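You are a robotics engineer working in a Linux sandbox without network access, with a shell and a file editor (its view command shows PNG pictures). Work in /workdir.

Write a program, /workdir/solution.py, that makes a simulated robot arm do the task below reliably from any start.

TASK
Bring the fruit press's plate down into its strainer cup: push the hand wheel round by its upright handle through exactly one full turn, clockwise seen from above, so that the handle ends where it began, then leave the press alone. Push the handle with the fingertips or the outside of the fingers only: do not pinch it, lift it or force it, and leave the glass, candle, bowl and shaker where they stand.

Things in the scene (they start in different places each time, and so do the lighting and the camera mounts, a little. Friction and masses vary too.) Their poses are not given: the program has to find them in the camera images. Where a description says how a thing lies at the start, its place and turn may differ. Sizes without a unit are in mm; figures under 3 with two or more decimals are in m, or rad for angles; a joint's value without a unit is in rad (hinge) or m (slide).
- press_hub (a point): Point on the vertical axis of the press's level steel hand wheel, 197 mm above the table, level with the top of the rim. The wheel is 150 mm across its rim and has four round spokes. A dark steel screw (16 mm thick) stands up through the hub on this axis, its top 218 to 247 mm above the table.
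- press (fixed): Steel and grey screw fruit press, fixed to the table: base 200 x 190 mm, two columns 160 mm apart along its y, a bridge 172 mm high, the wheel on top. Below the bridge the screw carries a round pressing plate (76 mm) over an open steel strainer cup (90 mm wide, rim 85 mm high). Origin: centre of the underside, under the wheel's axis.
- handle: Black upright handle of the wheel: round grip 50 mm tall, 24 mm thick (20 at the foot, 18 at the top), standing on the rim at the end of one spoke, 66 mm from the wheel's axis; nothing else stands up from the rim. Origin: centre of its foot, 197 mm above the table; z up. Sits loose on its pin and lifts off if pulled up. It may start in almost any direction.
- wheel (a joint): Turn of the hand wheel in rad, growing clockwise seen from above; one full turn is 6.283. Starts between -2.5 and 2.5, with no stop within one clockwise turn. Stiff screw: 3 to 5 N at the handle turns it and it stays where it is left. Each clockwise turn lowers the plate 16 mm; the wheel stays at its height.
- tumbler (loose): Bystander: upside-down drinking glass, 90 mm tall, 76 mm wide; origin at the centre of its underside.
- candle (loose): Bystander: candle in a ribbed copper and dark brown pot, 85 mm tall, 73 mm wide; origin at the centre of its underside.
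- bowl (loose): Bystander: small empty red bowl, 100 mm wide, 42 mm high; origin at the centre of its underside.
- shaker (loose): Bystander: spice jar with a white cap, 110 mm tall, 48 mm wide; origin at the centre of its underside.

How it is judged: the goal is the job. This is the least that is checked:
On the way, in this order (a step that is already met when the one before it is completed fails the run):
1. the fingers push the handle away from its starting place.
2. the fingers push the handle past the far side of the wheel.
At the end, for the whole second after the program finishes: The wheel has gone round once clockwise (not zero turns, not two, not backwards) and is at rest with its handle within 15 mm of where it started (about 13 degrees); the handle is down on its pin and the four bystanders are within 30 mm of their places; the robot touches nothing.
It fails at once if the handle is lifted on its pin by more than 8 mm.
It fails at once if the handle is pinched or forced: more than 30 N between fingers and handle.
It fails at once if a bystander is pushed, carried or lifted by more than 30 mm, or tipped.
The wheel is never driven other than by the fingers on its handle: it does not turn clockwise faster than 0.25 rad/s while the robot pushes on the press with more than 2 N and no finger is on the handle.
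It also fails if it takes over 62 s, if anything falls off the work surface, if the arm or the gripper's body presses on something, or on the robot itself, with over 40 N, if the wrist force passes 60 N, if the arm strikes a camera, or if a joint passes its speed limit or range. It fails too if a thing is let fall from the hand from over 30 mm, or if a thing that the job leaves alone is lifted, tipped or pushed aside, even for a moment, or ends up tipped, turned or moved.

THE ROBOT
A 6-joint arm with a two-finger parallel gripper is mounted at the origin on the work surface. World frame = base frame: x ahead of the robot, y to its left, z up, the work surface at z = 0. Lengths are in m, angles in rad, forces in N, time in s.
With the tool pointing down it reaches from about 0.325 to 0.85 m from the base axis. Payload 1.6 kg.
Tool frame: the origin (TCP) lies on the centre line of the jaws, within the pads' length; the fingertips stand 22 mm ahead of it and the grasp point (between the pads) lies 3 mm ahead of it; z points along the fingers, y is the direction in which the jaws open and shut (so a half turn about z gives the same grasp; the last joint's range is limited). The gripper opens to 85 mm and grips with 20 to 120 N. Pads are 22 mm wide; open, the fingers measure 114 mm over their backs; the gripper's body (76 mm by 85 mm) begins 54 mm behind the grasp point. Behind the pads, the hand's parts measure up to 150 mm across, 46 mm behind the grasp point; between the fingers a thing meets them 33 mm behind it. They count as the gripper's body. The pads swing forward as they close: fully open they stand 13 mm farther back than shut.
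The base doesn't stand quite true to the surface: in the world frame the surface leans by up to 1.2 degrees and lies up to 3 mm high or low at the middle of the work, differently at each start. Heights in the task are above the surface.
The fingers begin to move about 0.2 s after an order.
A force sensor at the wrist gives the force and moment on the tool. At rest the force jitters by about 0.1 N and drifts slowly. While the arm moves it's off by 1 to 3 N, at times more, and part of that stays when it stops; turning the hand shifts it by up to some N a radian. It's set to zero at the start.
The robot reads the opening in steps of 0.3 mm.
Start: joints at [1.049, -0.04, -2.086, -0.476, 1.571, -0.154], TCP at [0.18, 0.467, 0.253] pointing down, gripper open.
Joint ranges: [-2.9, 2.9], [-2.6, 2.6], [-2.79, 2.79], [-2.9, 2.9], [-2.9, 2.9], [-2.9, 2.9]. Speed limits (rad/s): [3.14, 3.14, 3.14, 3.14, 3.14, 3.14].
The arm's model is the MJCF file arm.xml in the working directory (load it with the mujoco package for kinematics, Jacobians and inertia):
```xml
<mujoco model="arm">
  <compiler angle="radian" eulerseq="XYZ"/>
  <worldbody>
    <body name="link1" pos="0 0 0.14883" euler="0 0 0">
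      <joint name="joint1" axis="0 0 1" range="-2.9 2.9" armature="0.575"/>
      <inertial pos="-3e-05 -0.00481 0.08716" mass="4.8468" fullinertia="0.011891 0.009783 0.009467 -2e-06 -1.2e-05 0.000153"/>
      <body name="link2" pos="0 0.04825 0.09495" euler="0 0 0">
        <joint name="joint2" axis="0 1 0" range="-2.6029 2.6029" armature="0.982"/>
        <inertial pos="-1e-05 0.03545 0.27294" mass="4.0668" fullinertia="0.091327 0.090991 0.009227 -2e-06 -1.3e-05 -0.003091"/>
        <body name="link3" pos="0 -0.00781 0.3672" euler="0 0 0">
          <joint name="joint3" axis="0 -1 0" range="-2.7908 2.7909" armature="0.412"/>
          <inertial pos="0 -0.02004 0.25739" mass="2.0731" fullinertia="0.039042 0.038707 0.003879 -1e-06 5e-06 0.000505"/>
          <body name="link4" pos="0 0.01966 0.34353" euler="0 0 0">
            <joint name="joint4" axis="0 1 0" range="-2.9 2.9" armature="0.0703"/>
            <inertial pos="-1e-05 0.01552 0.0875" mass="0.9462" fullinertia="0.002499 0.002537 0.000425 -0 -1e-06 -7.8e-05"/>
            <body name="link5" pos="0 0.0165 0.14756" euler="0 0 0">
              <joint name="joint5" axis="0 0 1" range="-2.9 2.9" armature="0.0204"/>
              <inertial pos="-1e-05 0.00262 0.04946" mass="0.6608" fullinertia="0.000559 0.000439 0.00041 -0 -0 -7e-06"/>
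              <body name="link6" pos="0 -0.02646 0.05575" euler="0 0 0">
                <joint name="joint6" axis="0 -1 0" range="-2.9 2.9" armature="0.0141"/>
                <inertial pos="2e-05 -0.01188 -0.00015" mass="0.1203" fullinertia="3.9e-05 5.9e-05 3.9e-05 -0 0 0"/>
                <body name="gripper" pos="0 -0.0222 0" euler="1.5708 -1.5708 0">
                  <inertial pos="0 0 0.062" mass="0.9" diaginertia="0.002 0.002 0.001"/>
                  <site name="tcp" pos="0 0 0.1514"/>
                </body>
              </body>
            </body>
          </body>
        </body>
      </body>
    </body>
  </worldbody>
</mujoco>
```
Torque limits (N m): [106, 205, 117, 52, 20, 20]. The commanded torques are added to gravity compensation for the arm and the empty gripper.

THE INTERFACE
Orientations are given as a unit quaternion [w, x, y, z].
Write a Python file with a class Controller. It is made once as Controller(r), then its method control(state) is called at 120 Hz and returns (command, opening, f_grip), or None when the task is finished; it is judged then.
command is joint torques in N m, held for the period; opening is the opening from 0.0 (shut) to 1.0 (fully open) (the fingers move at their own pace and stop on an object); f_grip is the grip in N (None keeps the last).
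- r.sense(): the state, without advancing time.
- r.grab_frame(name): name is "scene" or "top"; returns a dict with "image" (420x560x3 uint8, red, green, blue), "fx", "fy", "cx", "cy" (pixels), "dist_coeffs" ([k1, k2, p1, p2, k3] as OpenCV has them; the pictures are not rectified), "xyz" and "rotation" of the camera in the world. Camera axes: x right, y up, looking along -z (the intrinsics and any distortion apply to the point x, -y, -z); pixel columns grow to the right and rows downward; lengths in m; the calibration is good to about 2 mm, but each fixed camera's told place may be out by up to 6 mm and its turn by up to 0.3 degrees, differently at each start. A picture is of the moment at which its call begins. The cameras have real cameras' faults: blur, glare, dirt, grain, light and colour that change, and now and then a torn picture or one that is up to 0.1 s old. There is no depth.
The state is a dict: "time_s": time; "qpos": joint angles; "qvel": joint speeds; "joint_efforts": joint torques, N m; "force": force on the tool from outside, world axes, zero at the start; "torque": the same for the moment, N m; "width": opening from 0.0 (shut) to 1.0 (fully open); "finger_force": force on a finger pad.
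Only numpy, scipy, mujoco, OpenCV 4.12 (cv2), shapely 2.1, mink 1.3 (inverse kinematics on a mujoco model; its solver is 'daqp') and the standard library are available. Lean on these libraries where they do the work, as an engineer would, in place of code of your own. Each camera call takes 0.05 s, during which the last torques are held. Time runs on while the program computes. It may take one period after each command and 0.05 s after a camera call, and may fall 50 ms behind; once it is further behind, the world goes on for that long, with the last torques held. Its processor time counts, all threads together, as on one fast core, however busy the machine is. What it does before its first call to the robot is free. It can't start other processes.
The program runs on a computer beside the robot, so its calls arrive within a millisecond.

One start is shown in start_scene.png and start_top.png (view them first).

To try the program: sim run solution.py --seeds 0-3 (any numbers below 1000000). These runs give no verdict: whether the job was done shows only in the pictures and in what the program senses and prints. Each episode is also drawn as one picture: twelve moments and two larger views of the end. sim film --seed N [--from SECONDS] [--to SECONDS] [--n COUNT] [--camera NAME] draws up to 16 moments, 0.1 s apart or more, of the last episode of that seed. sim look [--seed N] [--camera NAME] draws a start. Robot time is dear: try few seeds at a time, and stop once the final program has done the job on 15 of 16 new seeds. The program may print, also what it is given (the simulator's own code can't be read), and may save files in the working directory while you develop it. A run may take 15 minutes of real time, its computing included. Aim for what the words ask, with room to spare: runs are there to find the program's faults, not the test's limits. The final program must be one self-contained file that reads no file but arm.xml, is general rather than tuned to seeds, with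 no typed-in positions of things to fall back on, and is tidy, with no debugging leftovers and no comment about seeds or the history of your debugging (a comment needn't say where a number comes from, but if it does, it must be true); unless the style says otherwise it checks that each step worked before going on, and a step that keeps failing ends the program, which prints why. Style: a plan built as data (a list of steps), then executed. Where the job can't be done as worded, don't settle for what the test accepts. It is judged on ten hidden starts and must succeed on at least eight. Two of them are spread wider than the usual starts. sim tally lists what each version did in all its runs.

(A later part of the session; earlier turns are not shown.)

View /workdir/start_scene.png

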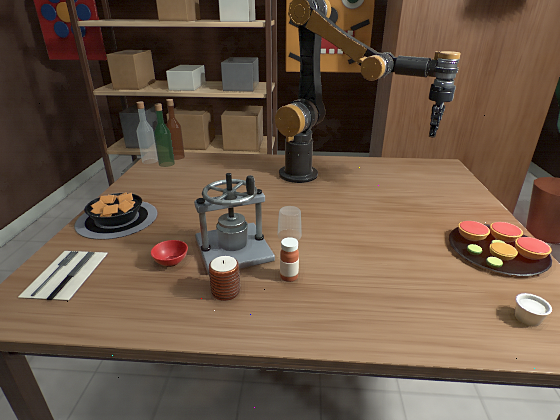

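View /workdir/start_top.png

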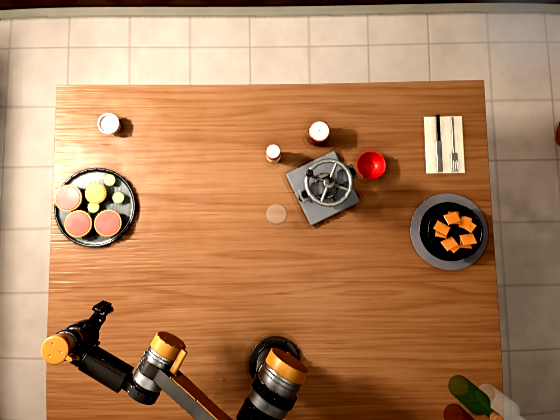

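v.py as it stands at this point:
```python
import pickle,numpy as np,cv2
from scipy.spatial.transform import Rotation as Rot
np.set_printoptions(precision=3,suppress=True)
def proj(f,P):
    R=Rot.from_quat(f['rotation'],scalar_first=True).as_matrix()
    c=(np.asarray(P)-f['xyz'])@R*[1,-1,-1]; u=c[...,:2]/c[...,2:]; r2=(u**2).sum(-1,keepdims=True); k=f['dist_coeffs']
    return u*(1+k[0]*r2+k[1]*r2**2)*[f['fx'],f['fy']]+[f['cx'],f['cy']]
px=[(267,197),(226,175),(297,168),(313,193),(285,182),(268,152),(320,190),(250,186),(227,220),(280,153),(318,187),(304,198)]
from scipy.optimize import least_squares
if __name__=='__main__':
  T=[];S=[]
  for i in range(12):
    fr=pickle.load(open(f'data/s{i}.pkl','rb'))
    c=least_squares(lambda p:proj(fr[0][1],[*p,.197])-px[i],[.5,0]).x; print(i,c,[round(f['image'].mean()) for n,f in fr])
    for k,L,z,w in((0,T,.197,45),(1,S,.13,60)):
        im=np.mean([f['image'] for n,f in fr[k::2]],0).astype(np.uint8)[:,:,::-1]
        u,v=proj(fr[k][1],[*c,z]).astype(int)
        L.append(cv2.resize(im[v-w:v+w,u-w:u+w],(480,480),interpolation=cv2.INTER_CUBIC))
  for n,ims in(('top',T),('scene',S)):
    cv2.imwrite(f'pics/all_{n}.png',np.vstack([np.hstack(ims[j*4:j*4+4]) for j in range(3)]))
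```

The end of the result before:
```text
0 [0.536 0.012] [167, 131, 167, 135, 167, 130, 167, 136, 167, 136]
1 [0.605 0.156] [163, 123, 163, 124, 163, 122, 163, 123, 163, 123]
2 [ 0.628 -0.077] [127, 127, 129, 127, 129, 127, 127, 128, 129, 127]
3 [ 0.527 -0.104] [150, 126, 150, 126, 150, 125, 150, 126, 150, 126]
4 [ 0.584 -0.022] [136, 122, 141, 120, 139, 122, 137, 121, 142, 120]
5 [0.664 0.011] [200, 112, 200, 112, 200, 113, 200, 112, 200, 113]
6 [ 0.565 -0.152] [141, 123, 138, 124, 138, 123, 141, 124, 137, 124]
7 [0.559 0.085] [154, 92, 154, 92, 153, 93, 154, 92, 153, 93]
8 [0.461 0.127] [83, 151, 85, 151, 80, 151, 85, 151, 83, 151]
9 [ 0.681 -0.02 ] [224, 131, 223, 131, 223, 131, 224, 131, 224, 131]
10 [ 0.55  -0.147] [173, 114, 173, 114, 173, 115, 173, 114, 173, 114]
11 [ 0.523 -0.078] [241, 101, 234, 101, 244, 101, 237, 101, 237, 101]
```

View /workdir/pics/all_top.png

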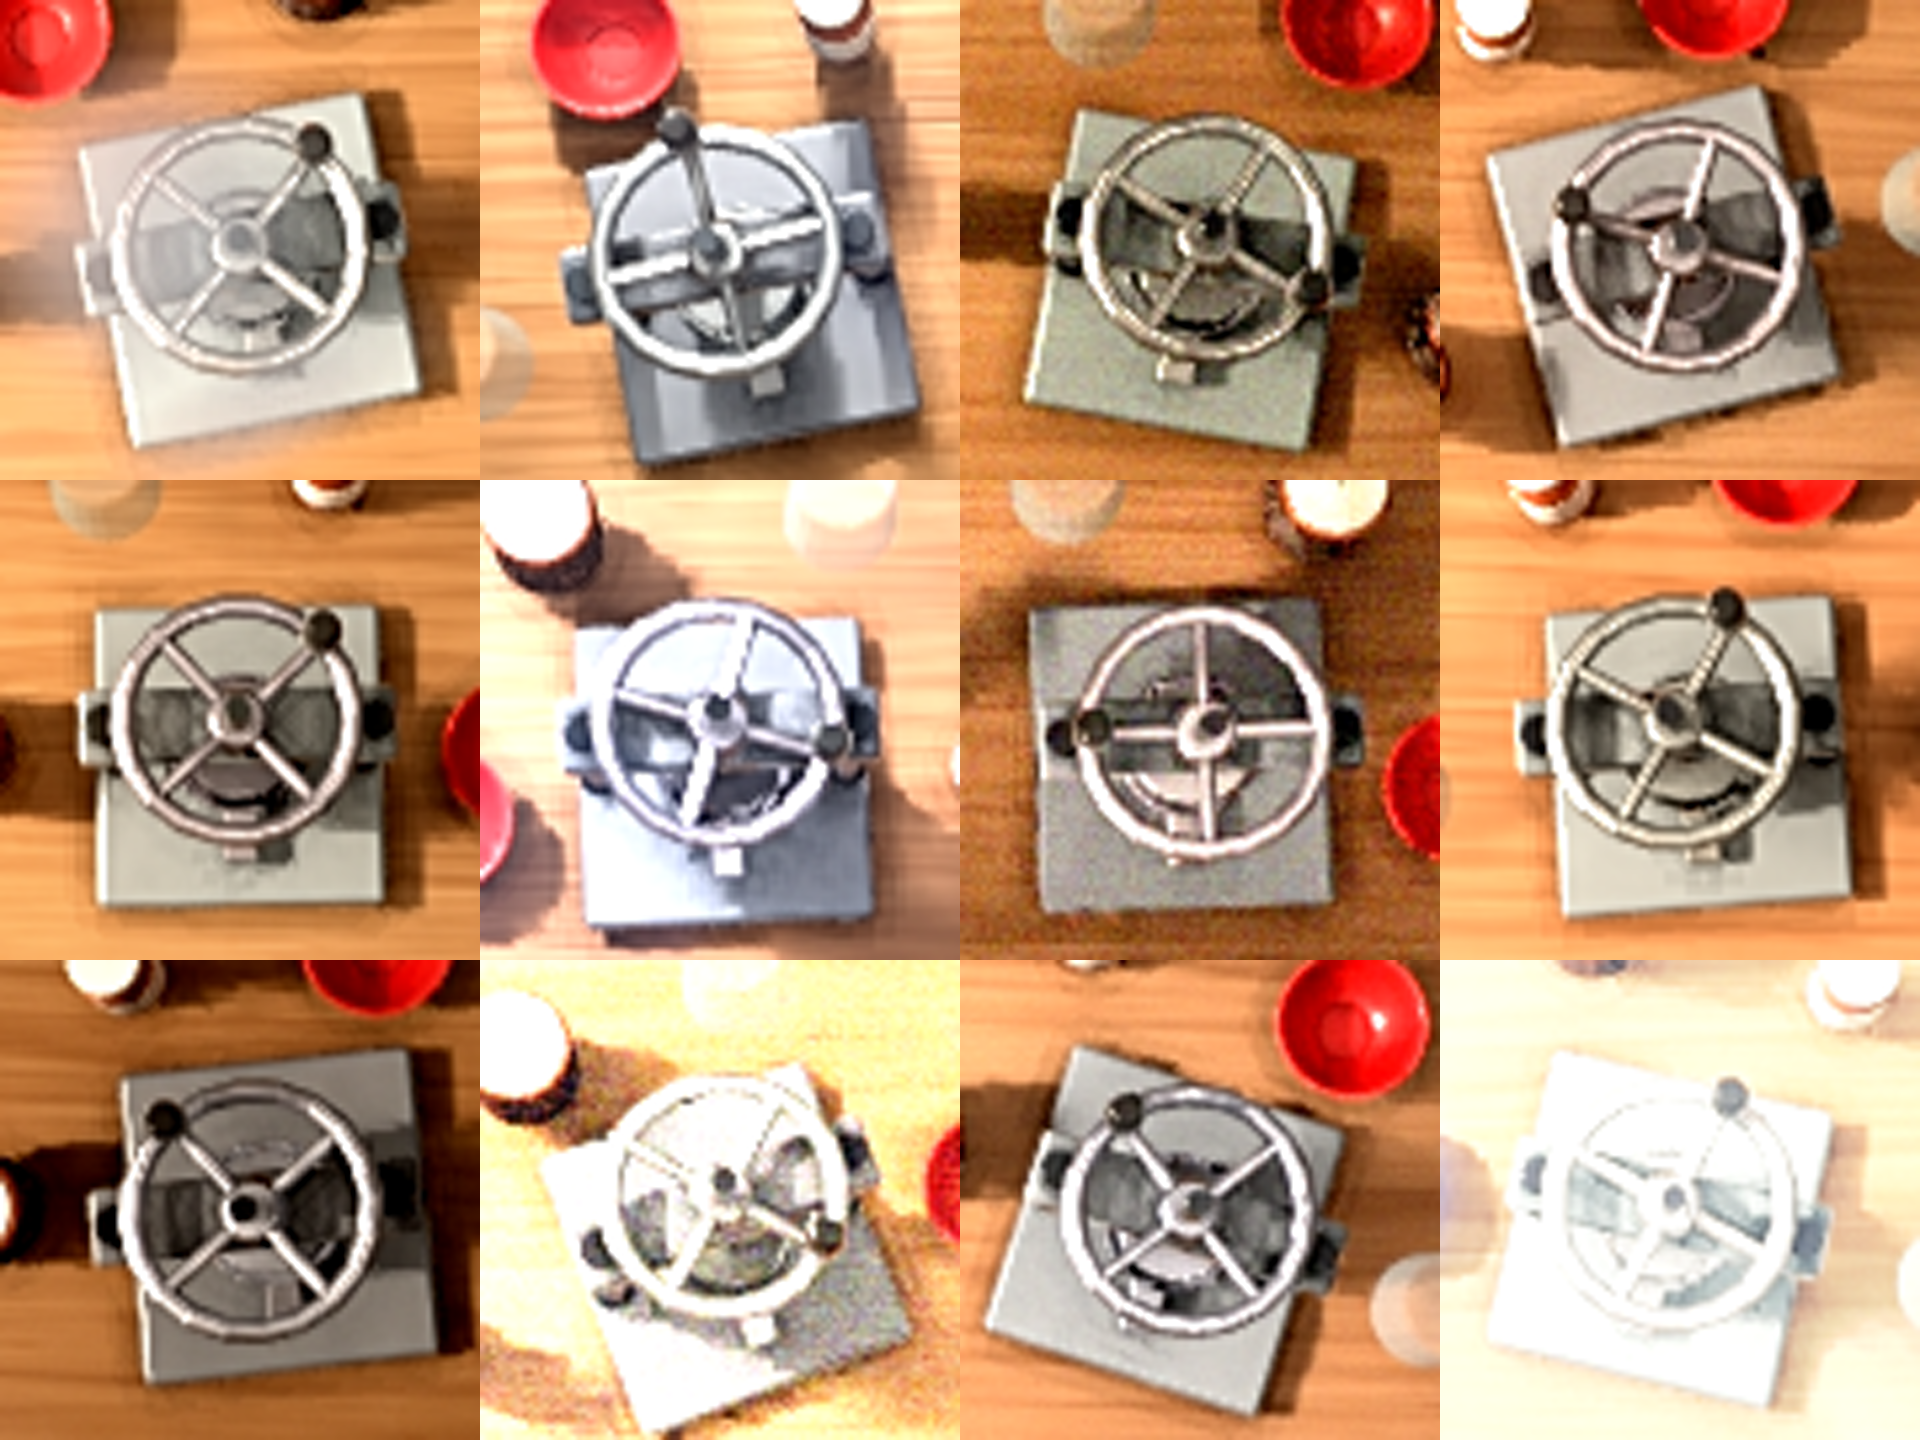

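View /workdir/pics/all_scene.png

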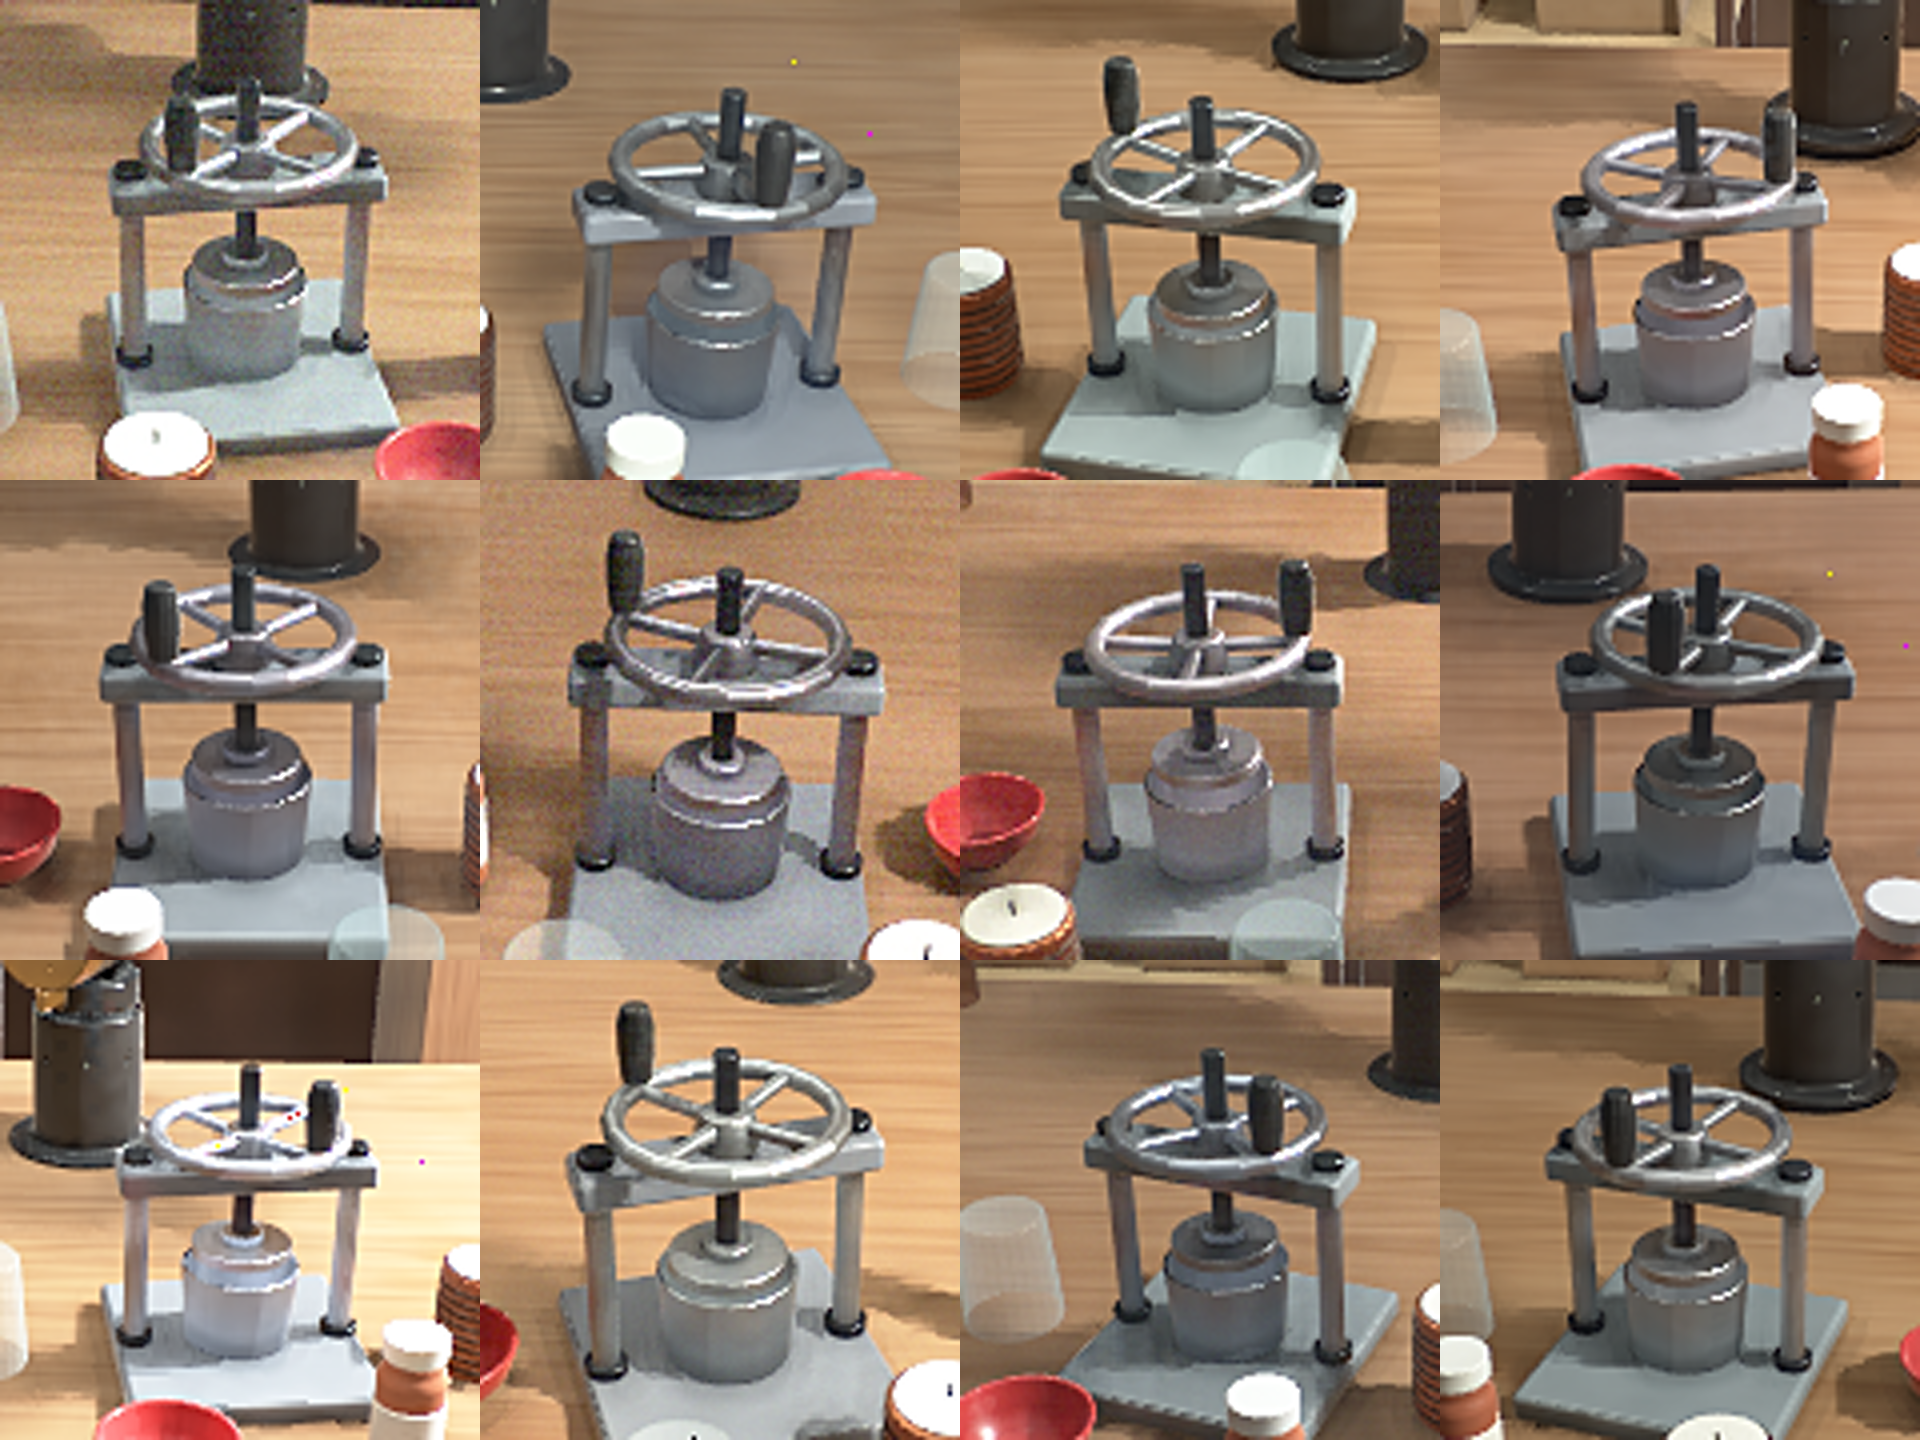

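```bash
cd /workdir; cat > vis.py <<'E'
from dataclasses import dataclass

import cv2
import mujoco
import numpy as np
from scipy.ndimage import map_coordinates, maximum_filter
from scipy.optimize import least_squares
from scipy.spatial.transform import Rotation

cv2.setNumThreads(1)

TURN = 2 * np.pi
UP = np.array([0.0, 0.0, 1.0])

# The press. Heights other than HUB_HEIGHT are measured from the hub.
HUB_HEIGHT = 0.197
RIM_RADIUS, RIM_TUBE = 0.069, 0.006
SPOKE_TUBE = 0.004
SCREW_RADIUS = 0.008
CUP_RADIUS = 0.045
HANDLE_ORBIT, HANDLE_RADIUS, HANDLE_HEIGHT = 0.066, 0.012, 0.050
REACH = (0.325, 0.85)


def outward(angle):
    """Level unit vector(s) from the hub. Wheel angles grow clockwise from the world's x axis."""
    return np.stack([np.cos(angle), -np.sin(angle), np.zeros_like(angle)], axis=-1)


def onward(angle):
    """Level unit vector(s) along the rim, clockwise."""
    return outward(angle + TURN / 4)


def wrap(angle):
    return (angle + np.pi) % TURN - np.pi


def unit(vectors):
    return vectors / np.linalg.norm(vectors, axis=-1, keepdims=True)


# ---------------------------------------------------------------- seeing

class View:
    """The median of several pictures from one camera, with its geometry and edge directions."""

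    def __init__(self, frames):
        frame = frames[0]
        self.origin = np.asarray(frame["xyz"], float)
        self.axes = Rotation.from_quat(np.roll(frame["rotation"], -1)).as_matrix() * [1, -1, -1]
        self.matrix = np.array([[frame["fx"], 0, frame["cx"]], [0, frame["fy"], frame["cy"]], [0, 0, 1]])
        self.distortion = np.asarray(frame["dist_coeffs"], float)
        self.image = np.median([f["image"] for f in frames], axis=0).astype(np.float32)
        self.brightness = self.image.mean(axis=2)
        self.edges = edge_field(self.image)

    def project(self, points):
        local = (points - self.origin) @ self.axes
        pixels, _ = cv2.projectPoints(local.reshape(-1, 3), np.zeros(3), np.zeros(3), self.matrix, self.distortion)
        return pixels.reshape(*points.shape[:-1], 2)

    def outline(self, centres, tangents, radius):
        """Pixels and doubled-angle normals of both sides of a tube through the given points."""
        side = radius * unit(np.cross(tangents, centres - self.origin))
        tangents = np.broadcast_to(tangents, centres.shape)
        points = np.concatenate([centres + side, centres - side], axis=-2)
        pixels = self.project(points)
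        along = unit(self.project(points + 1e-3 * np.concatenate([tangents, tangents], axis=-2)) - pixels)
        return pixels, -(along[..., 0] + 1j * along[..., 1]) ** 2

    def agreement(self, pixels, normals):
        """How well the picture's edges follow an outline, from -1 to 1."""
        return (sample(self.edges, pixels) * normals.conj()).real.mean(axis=-1)

    def align(self, tubes, spread):
        """The shift in pixels that lays the tubes' outline on the edges, and its agreement."""
        pixels, normals = map(np.concatenate, zip(*(self.outline(*tube) for tube in tubes)))
        best = np.zeros(2)
        for steps in (np.arange(-spread, spread + 1.0), np.linspace(-0.8, 0.8, 9)):
            shifts = best + np.stack(np.meshgrid(steps, steps), axis=-1).reshape(-1, 2)
            scores = self.agreement(pixels + shifts[:, None], normals)
            best = shifts[scores.argmax()]
        return best, scores.max()


def sample(image, pixels):
    return map_coordinates(image, [pixels[..., 1], pixels[..., 0]], order=1, mode="nearest")


def edge_field(image):
    """Edge normals as complex numbers of doubled angle, evened out for exposure and contrast."""
    gradient = (cv2.Scharr(image, cv2.CV_32F, 1, 0) + 1j * cv2.Scharr(image, cv2.CV_32F, 0, 1)) / 32
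    squared = gradient ** 2
    energy = np.abs(squared).sum(axis=2)
    usual = cv2.blur(np.sqrt(energy), (15, 15)) ** 2
    return squared.sum(axis=2) / (energy + 0.5 * usual + 6.0)


def rim_tube(hub):
    angles = np.linspace(0, TURN, 60, endpoint=False)
    return hub + RIM_RADIUS * outward(angles) - RIM_TUBE * UP, onward(angles), RIM_TUBE


def upright_tube(foot, low, high, radius):
    return foot[..., None, :] + np.linspace(low, high, 10)[:, None] * UP, UP, radius


def spoke_tubes(hub, angles):
    radii = np.tile(np.linspace(0.022, 0.054, 7), 4)
    directions = outward(angles[:, None] + np.repeat(np.arange(4) * TURN / 4, 7))
    return hub + radii[:, None] * directions - RIM_TUBE * UP, directions, SPOKE_TUBE


def ring_candidates(top, count=8, cell=0.0025):
    """Places within reach where the top camera sees a ring of the rim's size."""
    ahead, across = np.arange(0, REACH[1] + 0.1, cell), np.arange(-REACH[1], REACH[1], cell)
    coarse = np.stack(np.meshgrid(ahead, across, HUB_HEIGHT - RIM_TUBE), axis=-1)[:, :, 0]
    plan = cv2.remap(top.image, top.project(coarse).astype(np.float32), None, cv2.INTER_CUBIC)
    edges = edge_field(plan)
    steps = cell * np.arange(-33, 34)
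    offset = steps + 1j * steps[:, None]
    kernel = np.exp(2j * np.angle(offset) - ((np.abs(np.abs(offset) - RIM_RADIUS) - RIM_TUBE) / cell) ** 2)
    score = sum(cv2.filter2D(part(edges).astype(np.float32), -1, part(kernel).astype(np.float32))
                for part in (np.real, np.imag))
    distance = np.linalg.norm(coarse[..., :2], axis=-1)
    peaks = (score == maximum_filter(score, 7)) & (distance > REACH[0]) & (distance < REACH[1])
    return coarse[peaks][np.argsort(-score[peaks])[:count]] + RIM_TUBE * UP


@dataclass
class Wheel:
    hub: np.ndarray       # best estimate in the world
    seen_hubs: list       # where each camera, with its own mounting error, sees it
    quality: float


def fit_wheel(views, guess):
    """Lay the round parts of the press on both pictures, near a guess of the hub."""
    top, scene = views
    side_parts = [upright_tube(guess, 0.004, 0.030, SCREW_RADIUS),
                  upright_tube(guess, -0.080, -0.055, SCREW_RADIUS),
                  upright_tube(guess, -0.165, -0.120, CUP_RADIUS)]
    fits = [top.align([rim_tube(guess)], 2), scene.align([rim_tube(guess)] + side_parts, 11)]
    targets = [view.project(guess) + shift for view, (shift, _) in zip(views, fits)]

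    def misses(hub, used, height_weight):
        rays = [(views[i].project(hub) - targets[i]) * np.linalg.norm(hub - views[i].origin) / views[i].matrix[0, 0]
                for i in used]
        return 1e3 * np.concatenate(rays + [(hub - guess) * [0.01, 0.01, height_weight]])

    def solve(*args):
        return least_squares(misses, guess, args=args, method="lm").x

    return Wheel(solve((0, 1), 1.5), [solve((i,), 0.01) for i in (0, 1)], np.mean([score for _, score in fits]))


def find_wheel(views):
    return max((fit_wheel(views, guess) for guess in ring_candidates(views[0])), key=lambda wheel: wheel.quality)


def find_handle(views, wheel):
    """The handle's angle, and its lead in score over the best angle elsewhere on the rim."""
    angles = np.linspace(0, TURN, 360, endpoint=False)
    around = np.linspace(0, TURN, 12, endpoint=False)
    inside = (0.006 * outward(around[::2]) + np.linspace(0.006, 0.044, 5)[:, None, None] * UP).reshape(-1, 3)
    terms = []
    for view, hub in zip(views, wheel.seen_hubs):
        feet = hub + HANDLE_ORBIT * outward(angles)
        terms.append(np.tile(view.agreement(*view.outline(*spoke_tubes(hub, angles[:90]))), 4))
        shade = sample(view.brightness, view.project(feet[:, None] + inside)).mean(axis=1)
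        terms.append(0.5 * np.clip((np.median(shade) - shade) / (np.median(shade) - shade.min() + 5), -0.5, 1))
    (top, scene), (top_hub, scene_hub) = views, wheel.seen_hubs
    bellies = top_hub + HANDLE_ORBIT * outward(angles) + 0.6 * HANDLE_HEIGHT * UP
    terms.append(top.agreement(*top.outline(bellies[:, None] + HANDLE_RADIUS * outward(around), onward(around), 0)))
    grips = upright_tube(scene_hub + HANDLE_ORBIT * outward(angles), 0.008, 0.044, HANDLE_RADIUS)
    terms.append(scene.agreement(*scene.outline(*grips)))
    score = sum(terms)
    global TERMS; TERMS=terms
    best = angles[score.argmax()]
    return best, score.max() - score[np.abs(wrap(angles - best)) > 0.5].max()
E
cat > tv.py <<'E'
import pickle,time,sys,glob,re
import vis
from vis import *
np.set_printoptions(precision=3,suppress=True,linewidth=200)
T=[]
for i in eval(sys.argv[1]):
    fr=pickle.load(open(f'data/s{i}.pkl','rb')); t=time.process_time()
    V=[View([f for n,f in fr[k::2]]) for k in (0,1)]; t1=time.process_time()
    ws=sorted([fit_wheel(V,g) for g in ring_candidates(V[0])],key=lambda w:-w.quality); w=ws[0]
    a,lead=find_handle(V,w); k=int(round(np.degrees(a)))
    print(i,'t%.2f %.2f'%(t1-t,time.process_time()-t1),w.hub,((w.seen_hubs[1]-w.seen_hubs[0])*1e3).round(0),np.array([x.quality for x in ws[:3]]),'ang',k,'lead %.2f'%lead,np.array([x[k] for x in vis.TERMS]).round(2),[int(np.roll(x,20-k)[:41].argmax()-20) for x in vis.TERMS])
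    for v,h in zip(V,w.seen_hubs):
        u0,v0=v.project(h).astype(int)-40; im=cv2.resize(v.image[v0:v0+80,u0:u0+80,::-1].astype(np.uint8),None,fx=4,fy=4,interpolation=cv2.INTER_CUBIC)
        for tb,c in ((rim_tube(h),(0,255,0)),(upright_tube(h+.066*outward(a),0,.05,.012),(0,0,255)),(upright_tube(h,0,.03,.008),(255,255,0)),(spoke_tubes(h,np.array([a])),(255,0,0))):
            for p in v.outline(*tb)[0].reshape(-1,2): cv2.circle(im,tuple(np.round((p-[u0,v0]+.5)*4-.5).astype(int).tolist()),1,c,-1)
        T.append(im)
while len(T)%6:T.append(T[0]*0)
cv2.imwrite('pics/fit.png',np.vstack([np.hstack(T[j:j+6]) for j in range(0,len(T),6)]))
E
python tv.py 'range(12)'
```

View /workdir/pics/fit.png

```text
0 t0.09 0.25 [0.53  0.013 0.2  ] [-3. -3. 11.] [0.466 0.298 0.219] ang 38 lead 1.67 [0.56 0.45 0.48 0.37 0.32 0.32] [0, 2, 0, 4, 0, 3]
1 t0.07 0.20 [0.604 0.158 0.195] [  1. -10.  -6.] [0.483 0.263 0.222] ang 346 lead 1.91 [0.63 0.47 0.25 0.44 0.42 0.34] [0, -2, -2, 3, 0, 19]
2 t0.08 0.20 [ 0.633 -0.075  0.197] [-0.  2. -2.] [0.495 0.254 0.2  ] ang 122 lead 2.11 [0.48 0.45 0.47 0.43 0.23 0.77] [-1, -2, -2, -5, 1, 0]
3 t0.08 0.20 [ 0.526 -0.1    0.196] [ 2.  3. -4.] [0.48  0.222 0.201] ang 286 lead 2.29 [0.63 0.47 0.29 0.39 0.36 0.71] [0, 2, 9, 8, 1, 0]
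4 t0.06 0.21 [ 0.585 -0.019  0.198] [-1. -3.  5.] [0.494 0.209 0.2  ] ang 47 lead 1.93 [0.55 0.47 0.47 0.43 0.36 0.58] [-2, 2, -4, 3, 0, 1]
5 t0.08 0.20 [0.666 0.013 0.197] [ 1. -3.  1.] [0.448 0.378 0.245] ang 106 lead 1.79 [0.55 0.45 0.46 0.41 0.06 0.71] [1, 2, 0, -9, 20, -2]
6 t0.09 0.20 [ 0.559 -0.152  0.197] [-1. -1. -1.] [0.518 0.22  0.208] ang 268 lead 1.86 [0.58 0.46 0.53 0.46 0.21 0.57] [-1, 3, 0, 4, 1, -6]
7 t0.07 0.20 [0.561 0.093 0.198] [-1.  3.  4.] [0.499 0.219 0.214] ang 26 lead 1.40 [0.5  0.4  0.41 0.44 0.27 0.29] [-1, 4, 0, 4, 0, -1]
8 t0.07 0.21 [0.456 0.128 0.195] [ 3.  1. -6.] [0.475 0.258 0.228] ang 317 lead 2.54 [0.63 0.46 0.36 0.47 0.53 0.67] [-1, 3, -2, 2, 2, -1]
9 t0.09 0.21 [ 0.688 -0.017  0.197] [-1. -1.  0.] [0.464 0.287 0.181] ang 120 lead 2.42 [0.44 0.47 0.5  0.46 0.38 0.78] [0, -1, -2, -3, 0, 0]
10 t0.09 0.21 [ 0.546 -0.138  0.196] [ 2.  3. -4.] [0.488 0.262 0.223] ang 323 lead 2.11 [0.58 0.44 0.18 0.46 0.59 0.35] [-2, 3, 0, 1, 1, -2]
11 t0.06 0.20 [ 0.531 -0.073  0.196] [ 1. -3. -4.] [0.321 0.292 0.19 ] ang 31 lead 1.73 [0.27 0.47 0.39 0.46 0.63 0.38] [1, 1, -2, 1, 0, -1]
```

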